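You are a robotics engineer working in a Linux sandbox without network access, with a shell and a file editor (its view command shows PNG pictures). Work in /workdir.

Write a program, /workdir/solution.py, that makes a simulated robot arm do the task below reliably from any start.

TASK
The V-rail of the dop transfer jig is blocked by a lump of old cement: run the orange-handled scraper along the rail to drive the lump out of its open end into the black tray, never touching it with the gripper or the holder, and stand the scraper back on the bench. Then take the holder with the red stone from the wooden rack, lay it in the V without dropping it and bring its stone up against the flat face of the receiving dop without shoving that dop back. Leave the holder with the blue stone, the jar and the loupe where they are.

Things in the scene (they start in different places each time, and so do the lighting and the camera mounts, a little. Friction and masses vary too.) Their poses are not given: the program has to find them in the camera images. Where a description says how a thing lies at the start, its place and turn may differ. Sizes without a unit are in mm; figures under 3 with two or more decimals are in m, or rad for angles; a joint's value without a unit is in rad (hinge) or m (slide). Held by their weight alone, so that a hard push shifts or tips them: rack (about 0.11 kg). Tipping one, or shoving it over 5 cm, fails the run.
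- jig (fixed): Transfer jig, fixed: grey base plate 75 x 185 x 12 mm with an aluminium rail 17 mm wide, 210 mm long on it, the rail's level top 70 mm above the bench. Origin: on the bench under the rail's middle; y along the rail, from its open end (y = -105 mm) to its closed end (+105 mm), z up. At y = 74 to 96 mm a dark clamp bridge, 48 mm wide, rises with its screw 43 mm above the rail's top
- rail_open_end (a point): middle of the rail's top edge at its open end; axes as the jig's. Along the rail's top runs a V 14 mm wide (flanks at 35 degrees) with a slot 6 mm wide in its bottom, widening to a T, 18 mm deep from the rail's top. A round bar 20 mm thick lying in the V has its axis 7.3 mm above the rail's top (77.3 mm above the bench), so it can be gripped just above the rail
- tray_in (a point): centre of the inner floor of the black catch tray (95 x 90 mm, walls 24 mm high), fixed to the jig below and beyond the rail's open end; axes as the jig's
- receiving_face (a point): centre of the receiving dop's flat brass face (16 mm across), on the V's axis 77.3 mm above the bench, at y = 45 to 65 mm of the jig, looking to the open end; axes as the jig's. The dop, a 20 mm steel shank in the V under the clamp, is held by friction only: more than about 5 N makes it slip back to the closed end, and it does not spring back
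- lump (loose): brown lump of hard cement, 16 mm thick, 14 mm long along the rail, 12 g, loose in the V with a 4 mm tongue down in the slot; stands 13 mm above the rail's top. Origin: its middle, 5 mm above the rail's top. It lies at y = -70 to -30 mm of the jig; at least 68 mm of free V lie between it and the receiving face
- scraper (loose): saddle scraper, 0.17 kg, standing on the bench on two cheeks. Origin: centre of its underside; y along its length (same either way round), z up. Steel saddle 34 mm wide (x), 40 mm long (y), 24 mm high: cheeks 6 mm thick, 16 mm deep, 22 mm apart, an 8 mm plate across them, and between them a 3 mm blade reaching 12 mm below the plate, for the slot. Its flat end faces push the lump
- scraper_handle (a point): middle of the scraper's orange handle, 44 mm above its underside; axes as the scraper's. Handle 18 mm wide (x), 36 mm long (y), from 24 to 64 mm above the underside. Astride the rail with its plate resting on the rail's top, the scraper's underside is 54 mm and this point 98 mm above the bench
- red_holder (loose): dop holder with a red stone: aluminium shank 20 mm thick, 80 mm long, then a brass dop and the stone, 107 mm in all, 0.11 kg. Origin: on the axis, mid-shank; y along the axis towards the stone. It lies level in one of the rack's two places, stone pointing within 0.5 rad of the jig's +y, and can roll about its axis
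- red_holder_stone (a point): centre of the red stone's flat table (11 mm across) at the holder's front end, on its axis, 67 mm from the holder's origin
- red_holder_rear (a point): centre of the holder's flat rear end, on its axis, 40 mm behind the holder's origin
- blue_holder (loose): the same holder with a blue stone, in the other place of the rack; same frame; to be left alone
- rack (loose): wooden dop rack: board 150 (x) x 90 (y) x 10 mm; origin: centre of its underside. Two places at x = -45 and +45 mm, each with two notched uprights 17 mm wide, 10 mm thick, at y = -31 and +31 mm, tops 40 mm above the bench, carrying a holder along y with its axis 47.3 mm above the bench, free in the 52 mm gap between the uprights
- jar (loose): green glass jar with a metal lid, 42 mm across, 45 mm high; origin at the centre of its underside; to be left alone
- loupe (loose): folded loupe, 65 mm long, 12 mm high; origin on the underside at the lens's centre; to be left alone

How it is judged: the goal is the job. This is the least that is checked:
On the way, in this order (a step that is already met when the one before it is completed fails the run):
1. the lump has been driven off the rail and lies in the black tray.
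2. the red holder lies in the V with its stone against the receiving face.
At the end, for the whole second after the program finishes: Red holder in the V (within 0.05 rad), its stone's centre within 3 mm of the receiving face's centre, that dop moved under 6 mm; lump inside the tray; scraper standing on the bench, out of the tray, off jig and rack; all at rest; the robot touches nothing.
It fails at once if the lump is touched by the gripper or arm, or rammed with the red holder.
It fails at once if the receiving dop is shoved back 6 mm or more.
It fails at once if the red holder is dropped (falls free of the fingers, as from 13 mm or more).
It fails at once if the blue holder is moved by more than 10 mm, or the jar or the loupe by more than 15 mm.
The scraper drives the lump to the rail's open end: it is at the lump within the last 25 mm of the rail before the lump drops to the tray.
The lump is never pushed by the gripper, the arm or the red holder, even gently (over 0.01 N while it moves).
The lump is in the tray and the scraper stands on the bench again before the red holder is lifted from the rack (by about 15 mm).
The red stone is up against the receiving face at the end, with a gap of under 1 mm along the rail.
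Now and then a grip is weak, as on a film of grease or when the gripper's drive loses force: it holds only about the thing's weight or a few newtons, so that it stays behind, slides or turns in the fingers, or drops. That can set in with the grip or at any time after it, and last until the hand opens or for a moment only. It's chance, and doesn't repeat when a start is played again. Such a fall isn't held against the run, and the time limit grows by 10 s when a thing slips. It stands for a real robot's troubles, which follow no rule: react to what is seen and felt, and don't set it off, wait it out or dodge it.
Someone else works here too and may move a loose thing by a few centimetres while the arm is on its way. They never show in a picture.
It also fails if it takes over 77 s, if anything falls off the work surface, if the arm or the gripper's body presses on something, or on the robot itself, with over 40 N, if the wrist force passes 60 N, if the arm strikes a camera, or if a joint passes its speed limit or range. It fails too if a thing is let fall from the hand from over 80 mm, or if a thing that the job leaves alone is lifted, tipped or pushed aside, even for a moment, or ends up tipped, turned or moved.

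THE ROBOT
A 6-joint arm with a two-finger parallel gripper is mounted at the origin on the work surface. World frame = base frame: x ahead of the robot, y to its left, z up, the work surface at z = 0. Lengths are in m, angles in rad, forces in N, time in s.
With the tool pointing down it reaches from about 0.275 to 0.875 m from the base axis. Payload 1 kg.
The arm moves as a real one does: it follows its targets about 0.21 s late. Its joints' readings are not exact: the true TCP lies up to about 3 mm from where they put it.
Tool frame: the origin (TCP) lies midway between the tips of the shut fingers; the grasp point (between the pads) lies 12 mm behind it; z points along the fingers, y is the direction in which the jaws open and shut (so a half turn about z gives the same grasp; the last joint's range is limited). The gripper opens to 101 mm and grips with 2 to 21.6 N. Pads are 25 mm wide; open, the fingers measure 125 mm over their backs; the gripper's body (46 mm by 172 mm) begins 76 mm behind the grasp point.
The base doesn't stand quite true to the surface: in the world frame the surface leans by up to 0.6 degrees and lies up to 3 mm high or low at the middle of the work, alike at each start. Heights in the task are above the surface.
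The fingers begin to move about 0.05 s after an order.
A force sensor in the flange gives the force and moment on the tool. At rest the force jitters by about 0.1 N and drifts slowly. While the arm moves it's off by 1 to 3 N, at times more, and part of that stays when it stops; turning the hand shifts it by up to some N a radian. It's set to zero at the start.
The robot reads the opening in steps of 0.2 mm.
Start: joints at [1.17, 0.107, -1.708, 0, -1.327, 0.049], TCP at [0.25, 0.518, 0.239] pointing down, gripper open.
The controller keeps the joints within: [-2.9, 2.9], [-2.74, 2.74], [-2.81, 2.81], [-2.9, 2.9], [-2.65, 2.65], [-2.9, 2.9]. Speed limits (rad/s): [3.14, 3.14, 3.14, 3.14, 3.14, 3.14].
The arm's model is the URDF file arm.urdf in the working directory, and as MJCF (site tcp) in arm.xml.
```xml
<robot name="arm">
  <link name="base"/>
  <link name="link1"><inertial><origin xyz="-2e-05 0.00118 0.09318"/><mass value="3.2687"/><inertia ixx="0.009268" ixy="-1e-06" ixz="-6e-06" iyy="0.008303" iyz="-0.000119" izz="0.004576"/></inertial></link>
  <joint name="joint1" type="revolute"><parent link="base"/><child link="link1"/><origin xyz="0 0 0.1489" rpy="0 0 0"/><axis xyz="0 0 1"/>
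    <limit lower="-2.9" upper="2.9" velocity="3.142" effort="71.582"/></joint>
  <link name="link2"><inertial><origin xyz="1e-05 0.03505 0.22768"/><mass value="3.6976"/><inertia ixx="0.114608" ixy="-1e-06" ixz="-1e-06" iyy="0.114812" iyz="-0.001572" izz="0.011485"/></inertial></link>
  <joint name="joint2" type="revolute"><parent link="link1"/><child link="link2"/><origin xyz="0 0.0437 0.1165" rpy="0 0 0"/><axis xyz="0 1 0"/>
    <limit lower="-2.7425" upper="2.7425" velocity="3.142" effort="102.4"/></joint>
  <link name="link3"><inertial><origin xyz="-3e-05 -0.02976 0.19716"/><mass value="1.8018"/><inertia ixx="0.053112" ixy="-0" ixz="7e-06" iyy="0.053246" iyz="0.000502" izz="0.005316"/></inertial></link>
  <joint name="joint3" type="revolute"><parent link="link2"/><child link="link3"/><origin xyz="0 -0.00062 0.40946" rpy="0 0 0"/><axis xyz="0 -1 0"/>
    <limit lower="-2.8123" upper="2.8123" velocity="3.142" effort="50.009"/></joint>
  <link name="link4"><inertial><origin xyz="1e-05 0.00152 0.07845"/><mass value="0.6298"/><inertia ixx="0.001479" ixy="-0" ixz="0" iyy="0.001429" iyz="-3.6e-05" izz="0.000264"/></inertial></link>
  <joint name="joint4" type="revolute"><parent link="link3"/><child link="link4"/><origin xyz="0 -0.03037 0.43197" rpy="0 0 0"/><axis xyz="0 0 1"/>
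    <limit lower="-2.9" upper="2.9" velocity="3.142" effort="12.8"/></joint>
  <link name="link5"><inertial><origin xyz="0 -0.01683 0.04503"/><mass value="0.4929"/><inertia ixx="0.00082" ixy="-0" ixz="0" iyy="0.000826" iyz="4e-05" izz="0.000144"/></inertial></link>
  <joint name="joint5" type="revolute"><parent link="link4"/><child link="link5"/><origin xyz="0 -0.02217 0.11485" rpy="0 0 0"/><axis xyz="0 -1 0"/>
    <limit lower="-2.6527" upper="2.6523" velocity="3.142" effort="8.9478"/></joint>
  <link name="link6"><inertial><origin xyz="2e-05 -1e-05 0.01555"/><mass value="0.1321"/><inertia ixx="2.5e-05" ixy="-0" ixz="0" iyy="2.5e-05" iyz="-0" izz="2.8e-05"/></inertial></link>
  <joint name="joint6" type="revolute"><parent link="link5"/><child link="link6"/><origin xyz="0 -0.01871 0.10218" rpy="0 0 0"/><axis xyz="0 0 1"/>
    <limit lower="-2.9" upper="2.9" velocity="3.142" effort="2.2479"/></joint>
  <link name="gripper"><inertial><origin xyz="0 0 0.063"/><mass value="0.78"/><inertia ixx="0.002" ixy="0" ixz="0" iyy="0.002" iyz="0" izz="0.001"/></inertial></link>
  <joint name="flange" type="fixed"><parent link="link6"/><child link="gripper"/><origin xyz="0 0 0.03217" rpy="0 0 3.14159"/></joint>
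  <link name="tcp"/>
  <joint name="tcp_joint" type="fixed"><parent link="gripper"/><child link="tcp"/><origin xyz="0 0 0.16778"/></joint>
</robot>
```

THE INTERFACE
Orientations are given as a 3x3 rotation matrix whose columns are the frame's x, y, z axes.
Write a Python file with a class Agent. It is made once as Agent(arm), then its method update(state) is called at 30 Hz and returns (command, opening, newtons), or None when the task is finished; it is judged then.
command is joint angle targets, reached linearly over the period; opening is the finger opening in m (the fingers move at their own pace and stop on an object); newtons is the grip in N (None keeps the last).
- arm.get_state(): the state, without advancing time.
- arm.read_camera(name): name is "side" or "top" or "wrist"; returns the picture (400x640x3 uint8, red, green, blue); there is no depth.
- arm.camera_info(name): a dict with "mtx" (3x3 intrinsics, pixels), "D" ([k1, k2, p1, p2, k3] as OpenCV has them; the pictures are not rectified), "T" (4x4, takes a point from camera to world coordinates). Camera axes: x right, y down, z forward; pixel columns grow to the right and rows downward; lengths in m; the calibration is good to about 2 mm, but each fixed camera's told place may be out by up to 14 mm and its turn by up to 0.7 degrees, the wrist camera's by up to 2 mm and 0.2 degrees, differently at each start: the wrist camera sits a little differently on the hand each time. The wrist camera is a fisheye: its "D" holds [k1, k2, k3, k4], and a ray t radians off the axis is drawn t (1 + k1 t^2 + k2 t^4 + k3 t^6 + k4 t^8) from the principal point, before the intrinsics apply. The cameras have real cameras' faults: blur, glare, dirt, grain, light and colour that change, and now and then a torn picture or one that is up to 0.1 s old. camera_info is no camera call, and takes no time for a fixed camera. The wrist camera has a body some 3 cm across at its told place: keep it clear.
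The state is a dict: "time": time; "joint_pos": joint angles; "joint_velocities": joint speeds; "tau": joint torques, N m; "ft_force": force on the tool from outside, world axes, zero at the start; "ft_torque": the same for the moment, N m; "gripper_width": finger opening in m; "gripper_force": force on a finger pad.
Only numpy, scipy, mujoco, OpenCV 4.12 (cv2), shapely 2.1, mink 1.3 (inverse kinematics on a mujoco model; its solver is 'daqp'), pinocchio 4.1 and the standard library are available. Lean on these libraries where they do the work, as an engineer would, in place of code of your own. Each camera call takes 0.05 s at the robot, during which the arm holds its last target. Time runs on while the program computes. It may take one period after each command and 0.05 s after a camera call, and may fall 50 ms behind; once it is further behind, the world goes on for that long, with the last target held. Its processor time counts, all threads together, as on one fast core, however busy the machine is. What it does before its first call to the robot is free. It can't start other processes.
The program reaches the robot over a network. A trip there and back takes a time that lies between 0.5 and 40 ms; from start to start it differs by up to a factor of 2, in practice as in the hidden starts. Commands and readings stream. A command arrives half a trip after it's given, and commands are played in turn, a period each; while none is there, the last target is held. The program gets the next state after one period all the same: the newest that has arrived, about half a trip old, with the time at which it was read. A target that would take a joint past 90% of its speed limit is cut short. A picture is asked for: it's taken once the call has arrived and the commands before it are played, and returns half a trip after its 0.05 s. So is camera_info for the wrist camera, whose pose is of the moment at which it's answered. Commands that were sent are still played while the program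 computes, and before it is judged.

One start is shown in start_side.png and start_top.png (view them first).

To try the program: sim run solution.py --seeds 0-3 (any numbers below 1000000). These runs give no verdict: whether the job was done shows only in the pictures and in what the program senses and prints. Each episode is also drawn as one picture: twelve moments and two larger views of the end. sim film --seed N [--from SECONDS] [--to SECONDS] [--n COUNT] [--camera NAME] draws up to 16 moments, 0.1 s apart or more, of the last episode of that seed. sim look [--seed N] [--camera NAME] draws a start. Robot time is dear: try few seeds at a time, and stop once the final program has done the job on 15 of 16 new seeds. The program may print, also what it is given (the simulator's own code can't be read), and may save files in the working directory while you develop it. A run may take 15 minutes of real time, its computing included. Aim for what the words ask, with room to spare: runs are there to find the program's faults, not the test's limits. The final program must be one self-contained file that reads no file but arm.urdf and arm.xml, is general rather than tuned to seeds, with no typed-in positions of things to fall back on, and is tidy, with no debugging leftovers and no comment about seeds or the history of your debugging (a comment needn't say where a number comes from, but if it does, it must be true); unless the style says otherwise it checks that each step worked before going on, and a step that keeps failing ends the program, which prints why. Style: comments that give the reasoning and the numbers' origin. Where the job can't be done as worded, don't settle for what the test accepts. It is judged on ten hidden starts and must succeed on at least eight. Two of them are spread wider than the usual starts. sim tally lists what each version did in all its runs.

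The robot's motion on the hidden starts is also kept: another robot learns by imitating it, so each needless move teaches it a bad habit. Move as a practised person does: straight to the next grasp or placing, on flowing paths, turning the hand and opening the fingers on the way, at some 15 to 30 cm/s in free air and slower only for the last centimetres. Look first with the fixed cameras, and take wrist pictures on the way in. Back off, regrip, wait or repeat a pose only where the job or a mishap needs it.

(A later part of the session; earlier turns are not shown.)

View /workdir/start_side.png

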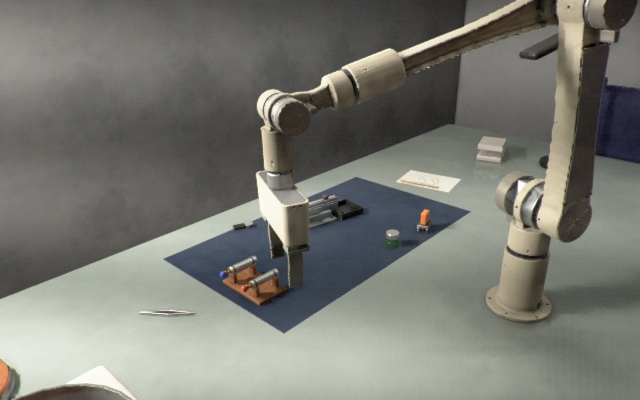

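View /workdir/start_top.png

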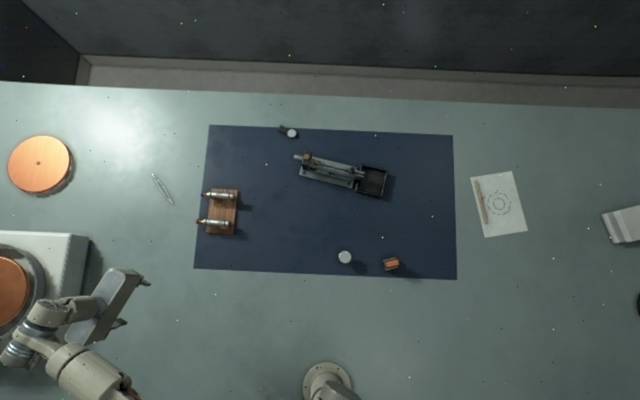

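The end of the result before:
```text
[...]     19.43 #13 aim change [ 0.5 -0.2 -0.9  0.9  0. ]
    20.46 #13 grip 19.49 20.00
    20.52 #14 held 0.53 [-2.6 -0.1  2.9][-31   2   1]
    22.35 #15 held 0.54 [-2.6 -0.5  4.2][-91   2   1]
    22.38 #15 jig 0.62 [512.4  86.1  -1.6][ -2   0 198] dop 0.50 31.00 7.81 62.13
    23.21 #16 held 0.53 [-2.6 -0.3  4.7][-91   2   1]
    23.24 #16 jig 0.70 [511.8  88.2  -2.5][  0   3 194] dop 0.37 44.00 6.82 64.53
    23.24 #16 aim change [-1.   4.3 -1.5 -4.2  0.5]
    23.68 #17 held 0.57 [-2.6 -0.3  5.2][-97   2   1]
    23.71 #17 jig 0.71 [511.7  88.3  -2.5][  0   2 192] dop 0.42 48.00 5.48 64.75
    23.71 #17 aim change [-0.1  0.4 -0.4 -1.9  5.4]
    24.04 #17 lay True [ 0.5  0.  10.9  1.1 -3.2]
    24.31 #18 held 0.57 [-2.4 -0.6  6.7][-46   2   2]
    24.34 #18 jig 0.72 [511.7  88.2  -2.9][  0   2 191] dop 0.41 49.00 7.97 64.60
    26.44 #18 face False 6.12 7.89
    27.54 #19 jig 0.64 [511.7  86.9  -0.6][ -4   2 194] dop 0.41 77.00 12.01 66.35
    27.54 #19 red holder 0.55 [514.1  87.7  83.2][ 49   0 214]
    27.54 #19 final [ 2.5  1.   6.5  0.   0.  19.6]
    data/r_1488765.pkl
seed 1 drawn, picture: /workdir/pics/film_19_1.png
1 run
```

```bash
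cd /workdir; cat > dev/show.py <<'E'
import sys,glob,os,pickle; sys.path.insert(0,'dev'); from ov import *
f=sys.argv[1] if len(sys.argv)>1 and sys.argv[1]!='-' else max(glob.glob('data/r_*'),key=os.path.getmtime)
P,L,N=pickle.load(open(f,'rb')); idx=[int(a) for a in sys.argv[2:]] or range(len(P)); ims=[]
big=len(idx)<=9
for i in idx:
    im=(255*(P[i]['im'][...,::-1]/255)**.75).astype(np.uint8)
    im=im if big else im[:380,160:520].copy(); im=im.copy()
    cv2.putText(im,'#%d %.1f'%(i,P[i]['after']['time']),(5,20),0,.6,(0,255,0),2); ims.append(im)
sheet(ims,3 if big else 5)
E
python dev/show.py; python - <<'E'
import pickle,numpy as np
np.set_printoptions(precision=1,suppress=True,linewidth=200)
P,L,N=pickle.load(open('data/r_1488765.pkl','rb'))
for st,t,h,o,g in L:
    if 5.3<st['time']<6.4 or 10.2<st['time']<13 or 14.8<st['time']<15.7: print('%.2f'%st['time'],t[:3]*1e3,h[:3]*1e3,st['ft_force'],'%.1f %.1f'%(st['gripper_width']*1e3,st['gripper_force']))
E
```

View /workdir/m.png

```text
5.33 [ 476.6 -250.4   53.5] [ 477.3 -251.4   71.5] [0.8 1.3 1. ] 48.0 0.0
5.36 [ 476.6 -250.4   50.1] [ 477.7 -251.4   70.2] [1.3 1.  0.7] 48.0 0.0
5.39 [ 476.6 -250.4   46.8] [ 477.8 -251.3   68.3] [1.1 1.2 0.4] 48.0 0.0
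5.42 [ 476.6 -250.4   43.5] [ 477.6 -251.1   65.8] [1.1 1.1 0. ] 48.0 0.0
5.46 [ 476.6 -250.4   40.3] [ 477.3 -250.9   62.8] [1.3 1.4 0.3] 48.0 0.0
5.49 [ 476.6 -250.4   37.5] [ 477.  -250.7   59.7] [1.5 1.5 0.1] 48.0 0.0
5.53 [ 476.6 -250.4   35.2] [ 476.7 -250.5   56.4] [1.6 1.4 0.6] 48.0 0.0
5.56 [ 476.6 -250.4   33.4] [ 476.5 -250.4   53.1] [1.8 1.3 0.5] 48.0 0.0
5.59 [ 476.6 -250.4   32.2] [ 476.4 -250.4   49.9] [ 1.   2.  -0.1] 48.0 0.0
5.62 [ 476.6 -250.4   31.5] [ 476.4 -250.3   46.8] [0.8 1.6 0.2] 48.0 0.0
5.66 [ 476.6 -250.4   31.2] [ 476.3 -250.3   43.8] [1.2 1.6 0.2] 48.0 0.0
5.69 [ 476.6 -250.4   31.1] [ 476.2 -250.2   41. ] [ 1.1  1.2 -0.2] 48.0 0.0
5.72 [ 476.6 -250.4   31.1] [ 476.  -250.2   38.6] [ 1.1  1.6 -0. ] 48.0 0.0
5.76 [ 476.6 -250.4   31.1] [ 475.9 -250.1   36.5] [ 1.1  1.6 -0.3] 48.0 0.0
5.79 [ 476.6 -250.4   31.1] [ 475.8 -250.1   34.9] [ 1.1  1.3 -0.4] 48.0 0.0
5.83 [ 476.6 -250.4   31.1] [ 475.9 -250.1   33.8] [ 1.2  1.1 -0.1] 48.0 0.0
5.86 [ 476.6 -250.4   31.1] [ 476.1 -250.2   33. ] [ 1.1  1.2 -0.3] 48.0 0.0
5.89 [ 476.6 -250.4   31.1] [ 476.3 -250.3   32.6] [ 0.8  1.7 -0.3] 47.7 0.0
5.92 [ 476.6 -250.4   31.1] [ 476.6 -250.4   32.4] [ 0.7  1.9 -0.2] 45.8 0.0
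5.96 [ 476.6 -250.4   31.1] [ 476.8 -250.5   32.2] [0.8 1.7 0.2] 42.3 0.0
5.99 [ 476.6 -250.4   31.1] [ 476.9 -250.5   32.1] [0.1 1.6 0.2] 38.1 0.0
6.03 [ 476.6 -250.4   31.1] [ 477.  -250.6   32. ] [ 0.6  1.5 -0.2] 33.7 0.0
6.06 [ 476.6 -250.4   31.1] [ 477.  -250.5   31.9] [0.9 1.4 0.1] 29.1 0.0
6.09 [ 476.6 -250.4   31.1] [ 477.  -250.5   31.8] [0.9 1.7 0.1] 24.3 0.0
6.12 [ 476.6 -250.4   31.1] [ 477.4 -250.6   31.7] [ 1.9  2.  -0.2] 19.7 0.3
6.16 [ 476.6 -250.4   31.1] [ 477.1 -250.6   31.8] [0.5 2.  4.9] 18.0 20.0
6.19 [ 476.6 -250.4   31.2] [ 477.1 -250.6   31.8] [1.  1.6 0. ] 18.0 20.0
6.29 [ 476.6 -250.4   31.9] [ 477.1 -250.6   31.8] [0.7 1.9 0.6] 18.0 20.0
6.33 [ 476.6 -250.4   33.5] [ 477.1 -250.6   31.8] [0.7 1.5 0.7] 18.0 20.0
6.36 [ 476.6 -250.4   36.6] [ 477.1 -250.6   31.8] [0.8 1.8 0.7] 18.0 20.0
6.39 [ 476.6 -250.4   41.3] [ 477.1 -250.6   31.8] [0.5 1.6 1. ] 18.0 20.0
10.21 [508.2 117.7  87.4] [509.  117.2  95.2] [ 2.2  1.5 -1.5] 18.0 20.0
10.24 [508.2 117.7  86.7] [508.3 117.1  93.3] [ 2.   1.7 -1.5] 18.0 20.0
10.28 [508.2 117.7  86. ] [507.5 116.9  91.7] [ 1.7  1.2 -2. ] 18.0 20.0
10.31 [508.2 117.7  85.4] [507.5 116.9  90.4] [ 2.3  1.7 -2.2] 18.0 20.0
10.34 [508.2 117.7  84.7] [507.6 116.9  89.5] [ 2.1  1.5 -1.9] 18.0 20.0
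10.38 [508.2 117.7  84. ] [507.7 116.9  88.8] [ 1.9  1.6 -1.7] 18.0 20.0
10.41 [508.2 117.7  83.4] [507.9 117.   88.2] [ 1.8  1.4 -1.4] 18.0 20.0
10.44 [508.2 117.7  82.7] [508.2 117.   87.7] [ 2.1  1.4 -0.9] 18.0 20.0
10.47 [508.2 117.7  82. ] [508.4 117.   87. ] [ 2.2  1.5 -1.7] 18.0 20.0
10.51 [508.2 117.7  81.4] [508.5 117.1  86.4] [ 2.5  1.4 -1.5] 18.0 20.0
10.54 [508.2 117.7  80.8] [508.5 117.1  85.7] [ 1.7  1.1 -1.9] 18.0 20.0
10.57 [508.2 117.7  80.3] [508.5 117.1  85. ] [ 1.8  1.  -1.9] 18.0 20.0
10.61 [508.2 117.7  79.9] [508.5 117.1  84.8] [ 1.6  1.  -0.8] 18.0 20.0
10.64 [508.2 117.7  79.7] [508.9 117.1  84.8] [1.5 0.3 1.4] 18.0 20.0
10.68 [509.2 117.2  84.8] [509.2 117.2  84.8] [0.7 0.3 2.1] 18.0 20.0
10.71 [509.1 117.1  84.9] [509.5 117.3  84.7] [0.8 0.2 3.3] 18.0 20.0
10.74 [509.1 116.9  85.1] [510.1 117.4  84.7] [1.2 0.  4.1] 18.0 20.0
10.78 [509.  116.5  85.4] [510.2 117.4  84.7] [ 0.7 -0.1  4.5] 18.0 20.0
10.81 [508.9 115.8  85.7] [510.2 117.4  84.7] [ 0.6 -0.1  4.3] 18.0 20.0
10.84 [509.  114.8  86. ] [510.2 117.4  84.7] [ 1.2 -0.1  4. ] 18.0 20.0
10.88 [509.1 113.3  86.2] [510.2 117.4  84.7] [1.4 0.3 3.8] 18.0 20.0
10.91 [509.4 111.6  86.3] [510.2 117.4  84.7] [2.  0.3 3.2] 18.0 20.0
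10.94 [509.8 109.5  86.3] [510.1 117.4  84.8] [2.1 0.6 2.4] 18.0 20.0
10.97 [510.3 107.1  86.3] [510.1 117.4  84.8] [2.5 1.2 1.9] 18.0 20.0
11.01 [510.7 104.6  86.3] [510.  117.3  84.7] [2.4 2.  0.5] 18.0 20.0
11.04 [511.2 102.   86.3] [509.5 117.1  84.7] [1.8 3.1 0.2] 18.0 20.0
11.07 [511.8  99.4  86.3] [508.9 116.2  84.7] [1.3 3.8 0.7] 18.0 20.0
11.11 [512.3  96.8  86.3] [508.7 114.6  84.7] [1.3 3.7 0.2] 18.0 20.0
11.14 [512.8  94.2  86.3] [508.8 112.4  84.7] [ 1.4  3.3 -0.2] 18.0 20.0
11.18 [513.3  91.5  86.3] [509.2 110.1  84.8] [1.4 3.1 0.2] 18.0 20.0
11.21 [513.8  88.9  86.3] [509.6 107.7  84.8] [ 1.4  2.9 -0.3] 18.0 20.0
11.24 [514.3  86.3  86.3] [509.9 105.3  84.8] [ 1.3  3.7 -0.9] 18.0 20.0
11.28 [514.8  83.7  86.3] [510.3 102.7  84.8] [ 1.3  3.5 -0.8] 18.0 20.0
11.31 [515.3  81.1  86.3] [510.8 100.   84.8] [ 1.5  3.7 -0.9] 18.0 20.0
11.34 [515.8  78.4  86.3] [511.3  97.3  84.9] [ 1.5  3.8 -1.2] 18.0 20.0
11.38 [516.3  75.8  86.3] [511.9  94.6  84.9] [ 2.3  3.4 -1.2] 18.0 20.0
11.41 [516.8  73.2  86.3] [512.4  91.9  84.9] [ 2.   3.  -2.3] 18.0 20.0
11.44 [517.3  70.6  86.3] [512.9  89.3  84.9] [ 1.8  2.4 -2.1] 18.0 20.0
11.47 [517.8  68.   86.3] [513.5  86.6  84.9] [ 2.3  2.6 -2.3] 18.0 20.0
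11.51 [518.3  65.4  86.3] [514.  84.  85.] [ 2.5  2.8 -2.5] 18.0 20.0
11.54 [518.8  62.7  86.3] [514.5  81.3  85. ] [ 1.5  3.3 -2.1] 18.0 20.0
11.57 [519.3  60.1  86.3] [515.   78.7  85. ] [ 2.3  3.  -2.4] 18.0 20.0
11.61 [519.8  57.5  86.3] [515.5  76.1  85. ] [ 1.8  3.3 -2.5] 18.0 20.0
11.64 [520.3  54.9  86.3] [516.   73.5  85.1] [ 2.5  2.9 -2.2] 18.0 20.0
11.68 [520.9  52.3  86.3] [516.6  70.9  85.3] [ 2.4  2.8 -2.7] 18.0 20.0
11.71 [521.4  49.6  86.3] [517.1  68.3  85.5] [ 2.4  2.7 -2.6] 18.0 20.0
11.74 [521.9  47.   86.3] [517.6  65.7  85.8] [ 2.7  3.  -2.1] 18.0 20.0
11.78 [522.4  44.4  86.3] [518.2  63.   86. ] [ 1.9  3.1 -2.4] 18.0 20.0
11.81 [522.9  41.8  86.3] [518.7  60.4  86.1] [ 1.8  3.  -2.3] 18.0 20.0
11.84 [523.4  39.2  86.3] [519.2  57.8  86.2] [ 1.8  2.2 -1.5] 18.0 20.0
11.88 [523.9  36.5  86.3] [519.7  55.2  86.1] [ 1.9  3.1 -2.2] 18.0 20.0
11.91 [524.4  33.9  86.3] [520.2  52.6  86.1] [ 1.9  3.5 -1.9] 18.0 20.0
11.94 [524.9  31.3  86.3] [520.8  50.   86.1] [ 2.1  2.6 -2. ] 18.0 20.0
11.97 [525.4  28.7  86.3] [521.3  47.4  86.2] [ 1.9  2.4 -2. ] 18.0 20.0
12.01 [525.9  26.1  86.3] [521.8  44.8  86.2] [ 2.6  2.3 -2.3] 18.0 20.0
12.04 [526.4  23.5  86.3] [522.3  42.2  86.2] [ 2.5  2.9 -2.1] 18.0 20.0
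12.07 [526.9  20.8  86.3] [522.9  39.6  86.2] [ 2.3  3.3 -2.7] 18.0 20.0
12.11 [527.4  18.2  86.3] [523.4  37.   86.1] [ 1.8  3.  -2.9] 18.0 20.0
12.14 [527.9  15.6  86.3] [523.9  34.4  86.1] [ 1.8  3.3 -2.6] 18.0 20.0
12.18 [528.4  13.   86.3] [524.4  31.8  86.1] [ 1.4  3.2 -2.4] 18.0 20.0
12.21 [528.9  10.4  86.3] [525.   29.1  86.1] [ 1.8  3.4 -1.7] 18.0 20.0
12.24 [529.4   7.9  86.3] [525.5  26.5  86.1] [ 1.8  3.1 -1.8] 18.0 20.0
12.28 [529.9   5.6  86.3] [526.   23.9  86.1] [ 1.7  3.2 -2.3] 18.0 20.0
12.31 [530.3   3.6  86.3] [526.5  21.3  86.1] [ 2.   3.1 -2.2] 18.0 20.0
12.34 [530.6   1.8  86.3] [527.1  18.7  86.1] [ 2.1  2.6 -2.5] 18.0 20.0
12.38 [530.9   0.4  86.3] [527.6  16.1  86.1] [ 1.5  2.7 -2.6] 18.0 20.0
12.41 [531.1  -0.6  86.3] [528.1  13.6  86.1] [ 1.4  2.8 -1.5] 18.0 20.0
12.44 [531.2  -1.4  86.3] [528.6  11.1  86.1] [ 1.8  2.4 -1.8] 18.0 20.0
12.47 [531.3  -1.8  86.3] [529.    8.8  86.1] [ 1.6  2.9 -2.1] 18.0 20.0
12.51 [531.3  -2.1  86.3] [529.5   6.7  86.1] [ 1.5  3.  -1.3] 18.0 20.0
12.54 [531.4  -2.1  86.3] [529.8   4.9  86.1] [ 1.5  2.7 -2.2] 18.0 20.0
12.57 [531.4  -2.1  86.3] [530.1   3.3  86.1] [ 1.6  3.1 -1.8] 18.0 20.0
12.61 [531.4  -2.1  86.3] [530.4   1.9  86.1] [ 1.7  3.1 -1.9] 18.0 20.0
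12.64 [531.4  -2.1  86.3] [530.6   0.9  86.2] [ 1.5  2.9 -1.9] 18.0 20.0
12.68 [531.4  -2.1  86.4] [530.7   0.1  86.2] [ 1.9  3.1 -1.5] 18.0 20.0
12.71 [531.4  -2.1  87.5] [530.9  -0.5  86.2] [ 1.7  2.6 -1.6] 18.0 20.0
12.74 [531.4  -2.1  89.9] [530.9  -0.9  86.2] [ 1.4  2.6 -1.8] 18.0 20.0
12.78 [531.4  -2.1  94. ] [531.   -1.2  86.2] [ 1.4  2.9 -2.3] 18.0 20.0
12.81 [531.4  -2.1  99.2] [531.   -1.4  86.2] [ 1.3  3.1 -2.3] 18.0 20.0
12.84 [531.4  -2.1 104.7] [531.   -1.6  86.3] [ 1.9  3.1 -2.6] 18.0 20.0
12.88 [531.4  -2.1 109.7] [531.1  -1.7  86.6] [ 2.1  3.2 -3. ] 18.0 20.0
12.91 [531.3  -2.2 113.4] [531.   -1.7  87.5] [ 3.   2.8 -3.8] 18.0 20.0
12.94 [531.3  -2.5 115.5] [531.   -1.7  89.4] [ 3.2  3.2 -3.6] 18.0 20.0
12.97 [531.1  -3.2 116.2] [531.   -1.7  92.5] [ 3.3  2.6 -3.3] 18.0 20.0
14.81 [ 479.2 -249.8   30.9] [ 479.  -249.3   39.9] [ 1.3  1.4 -2.6] 18.0 20.0
14.84 [ 479.2 -249.8   30.1] [ 479.4 -249.5   38.5] [ 1.3  1.9 -1.8] 18.0 20.0
14.88 [ 479.2 -249.8   29.3] [ 479.7 -249.7   37.4] [ 1.3  1.6 -1.9] 18.0 20.0
14.91 [ 479.2 -249.8   28.5] [ 480.  -249.9   36.4] [ 0.7  1.6 -1.5] 18.0 20.0
14.94 [ 479.2 -249.8   27.9] [ 480.1 -250.    35.4] [ 0.7  1.5 -1.9] 18.0 20.0
14.97 [ 479.2 -249.8   27.4] [ 480.1 -250.    34.3] [ 1.5  1.2 -1.6] 18.0 20.0
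15.01 [ 479.2 -249.8   27. ] [ 480.1 -250.    33.3] [ 1.2  0.7 -1.7] 18.0 20.0
15.04 [ 479.2 -249.8   26.9] [ 480.  -249.9   32.3] [ 1.2  1.4 -2. ] 18.0 20.0
15.07 [ 479.2 -249.8   26.8] [ 480.1 -249.9   32.2] [ 0.5  2.6 -0.7] 18.0 20.0
15.11 [ 480.8 -250.5   32.1] [ 480.8 -250.5   32.1] [0.8 0.7 2.1] 18.0 20.0
15.14 [ 480.8 -250.5   32.1] [ 481.1 -250.6   32.1] [0.6 1.5 4.4] 18.0 20.0
15.18 [ 480.8 -250.5   32.1] [ 481.3 -250.8   32.1] [-0.6  2.2  1.8] 18.2 0.4
15.21 [ 480.8 -250.5   32.1] [ 482.3 -251.3   31.3] [ 2.1  0.6 -0.5] 20.1 0.0
15.24 [ 480.8 -250.5   32.1] [ 481.3 -250.8   30.4] [ 1.5  2.  -0.4] 23.7 0.0
15.28 [ 480.8 -250.5   32.2] [ 480.1 -250.3   29.8] [ 0.8  1.9 -1. ] 27.8 0.0
15.38 [ 480.8 -250.5   32.9] [ 480.8 -250.8   30.9] [2.  0.9 0. ] 41.6 0.0
15.41 [ 480.8 -250.5   34.6] [ 480.9 -250.9   31.4] [1.6 1.3 0.2] 44.9 0.0
15.44 [ 480.8 -250.5   37.6] [ 480.5 -250.8   31.4] [1.6 1.3 0.7] 46.4 0.0
15.47 [ 480.8 -250.5   42.3] [ 480.1 -250.6   31.1] [ 1.3  1.1 -0. ] 47.3 0.0
15.51 [ 480.8 -250.5   48.6] [ 479.6 -250.3   30.9] [ 1.5  1.7 -0.5] 47.5 0.0
15.54 [ 480.8 -250.5   56.2] [ 479.1 -250.1   31.1] [ 1.3  1.5 -1. ] 47.7 0.0
15.57 [ 480.8 -250.5   64.9] [ 478.7 -250.    31.9] [ 0.9  1.3 -1.1] 48.0 0.0
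15.61 [ 480.8 -250.5   74.1] [ 478.4 -249.9   33.6] [ 1.1  1.5 -1.6] 48.0 0.0
15.64 [ 480.8 -250.4   83.5] [ 478.3 -249.8   36.4] [ 0.8  1.4 -1.9] 48.0 0.0
15.68 [ 480.8 -250.1   92.8] [ 478.2 -249.8   40.3] [ 0.8  1.8 -1.5] 48.0 0.0
```

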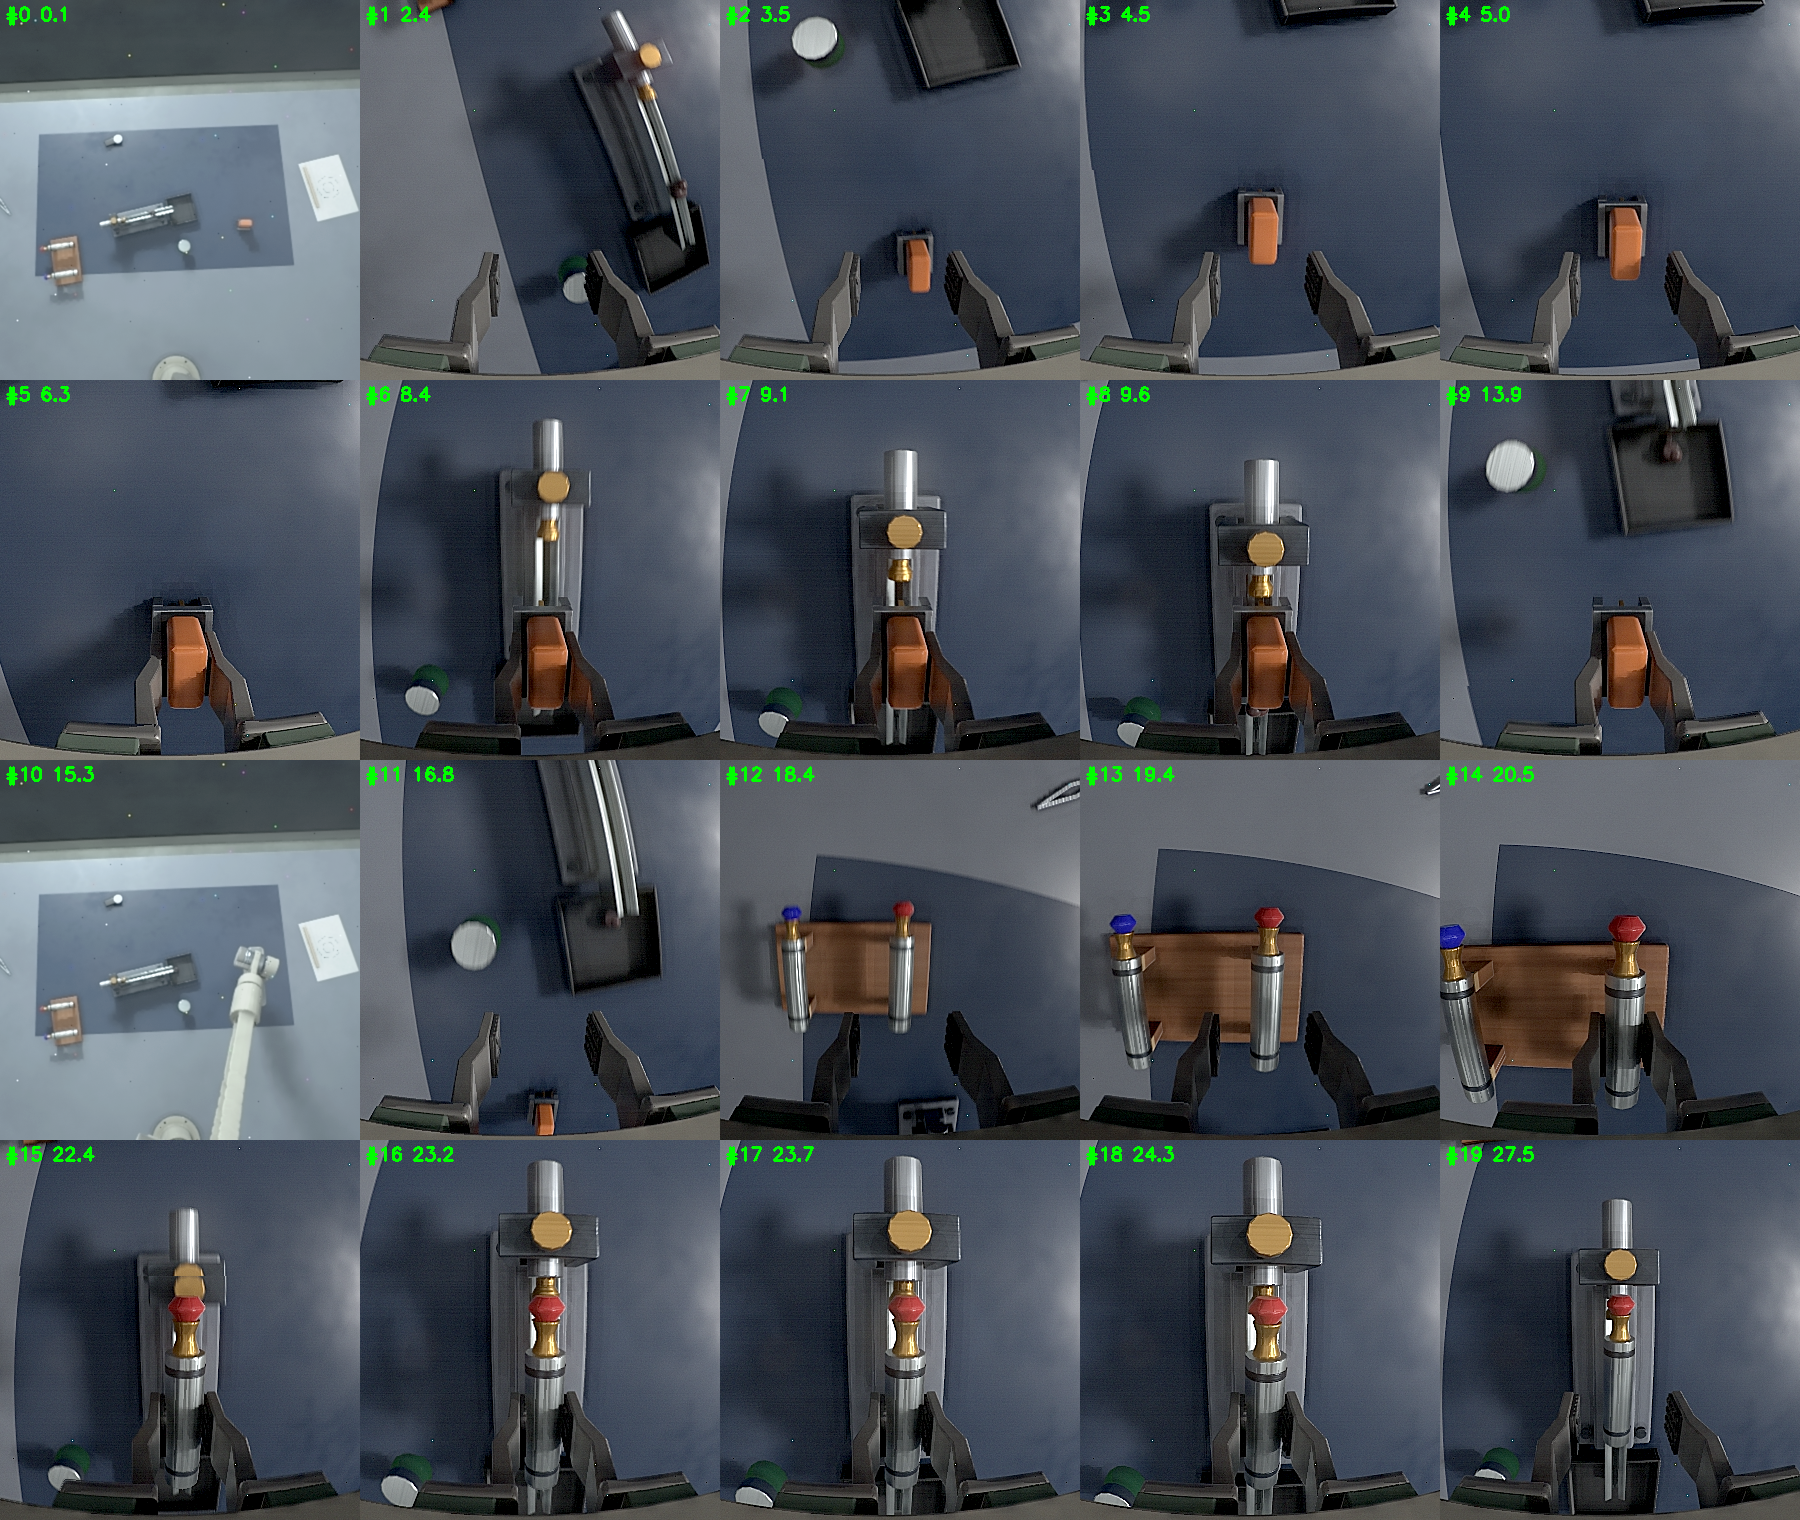

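```bash
cd /workdir; cat > dev/lib.py <<'E'
import sys,glob,os,pickle; sys.path[:0]=['dev','.']
import solution as V
from solution import *; from ov import *
np.set_printoptions(precision=1,suppress=True,linewidth=200)
def load(f): return pickle.load(open(f,'rb'))
def mk(p,raw=False):
    tool=p.get('tool',p.get('Tt')); w=p.get('after',p.get('st'))['gripper_width']
    if p['cam']!='wrist': return View(p['im'],p['info'],p['info']['T'])
    v=View(p['im'],p['info'],p.get('T',p['info']['T']),[(PALM,tool)]+[(FINGERS[s],tool@shift(0,s*w/2)) for s in (-1,1)]); v.tool=tool
    if raw: v.picture=p['im'].astype('f4')
    return v
def fm(x): return '%s%s' % (x[:3, 3] * 1e3, (Rotation.from_matrix(x[:3, :3]).as_euler('xyz') * 1e3).round().astype(int))
E
cat > dev/a5.py <<'E'
from lib import *
P,L,N=load('data/r_1488765.pkl'); ims=[]
H=shift(.4285,.349,.0458)@turn(.127)
for k in (13,14):
    v=mk(P[k]); q,T=fit(v,HOLDER,H,(.005,.005,1e-4,1e-4,1e-4,.05)); print(q,fm(T)); ims.append(overlay(V,mk(P[k],1),[(HOLDER,T)],size=(380,1200)))
ih=inv(v.tool)@T
v=mk(P[16]); ims.append(overlay(V,mk(P[16],1),[(HOLDER,v.tool@ih)],size=(380,1200)))
v=mk(P[5]); q,T=fit(v,SCRAPER,shift(.4765,-.2505,-.0015)@turn(-.055),(.005,.005,1e-4,1e-4,1e-4,.05)); print(q,fm(T))
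v2=mk(P[4]); q,T2=fit(v2,SCRAPER,T,(.005,.005,1e-4,1e-4,1e-4,.05)); print(q,fm(T2))
ims.append(np.vstack([overlay(V,mk(P[5],1),[(SCRAPER,T)],size=(380,600)),overlay(V,mk(P[4],1),[(SCRAPER,T2)],size=(380,600))]))
v=mk(P[8]); q,J=fit(v,JIG,P[8]['jig'],(.005,.005,.003,.004,.002,.03),blockers=[(SCRAPER,v.tool@P[8]['in_hand'])]); 
ims.append(overlay(V,mk(P[8],1),[(DOP,J@shift(0,.0515,V_AXIS))],size=(380,1200)))
sheet(ims,5)
E
sed -i 's/k=min(5,/k=min(6,/' dev/ov.py; python dev/a5.py
```

View /workdir/m.png

```text
0.6035867002121429 [428.4 348.5  45.8][  0   0 128]
0.5108034538364552 [427.  347.9  45.8][  0   0 134]
0.7781229177323118 [ 474.6 -251.    -1.5][  0   0 -50]
0.7031278564355938 [ 476.7 -250.6   -1.5][  0   0 -51]
```

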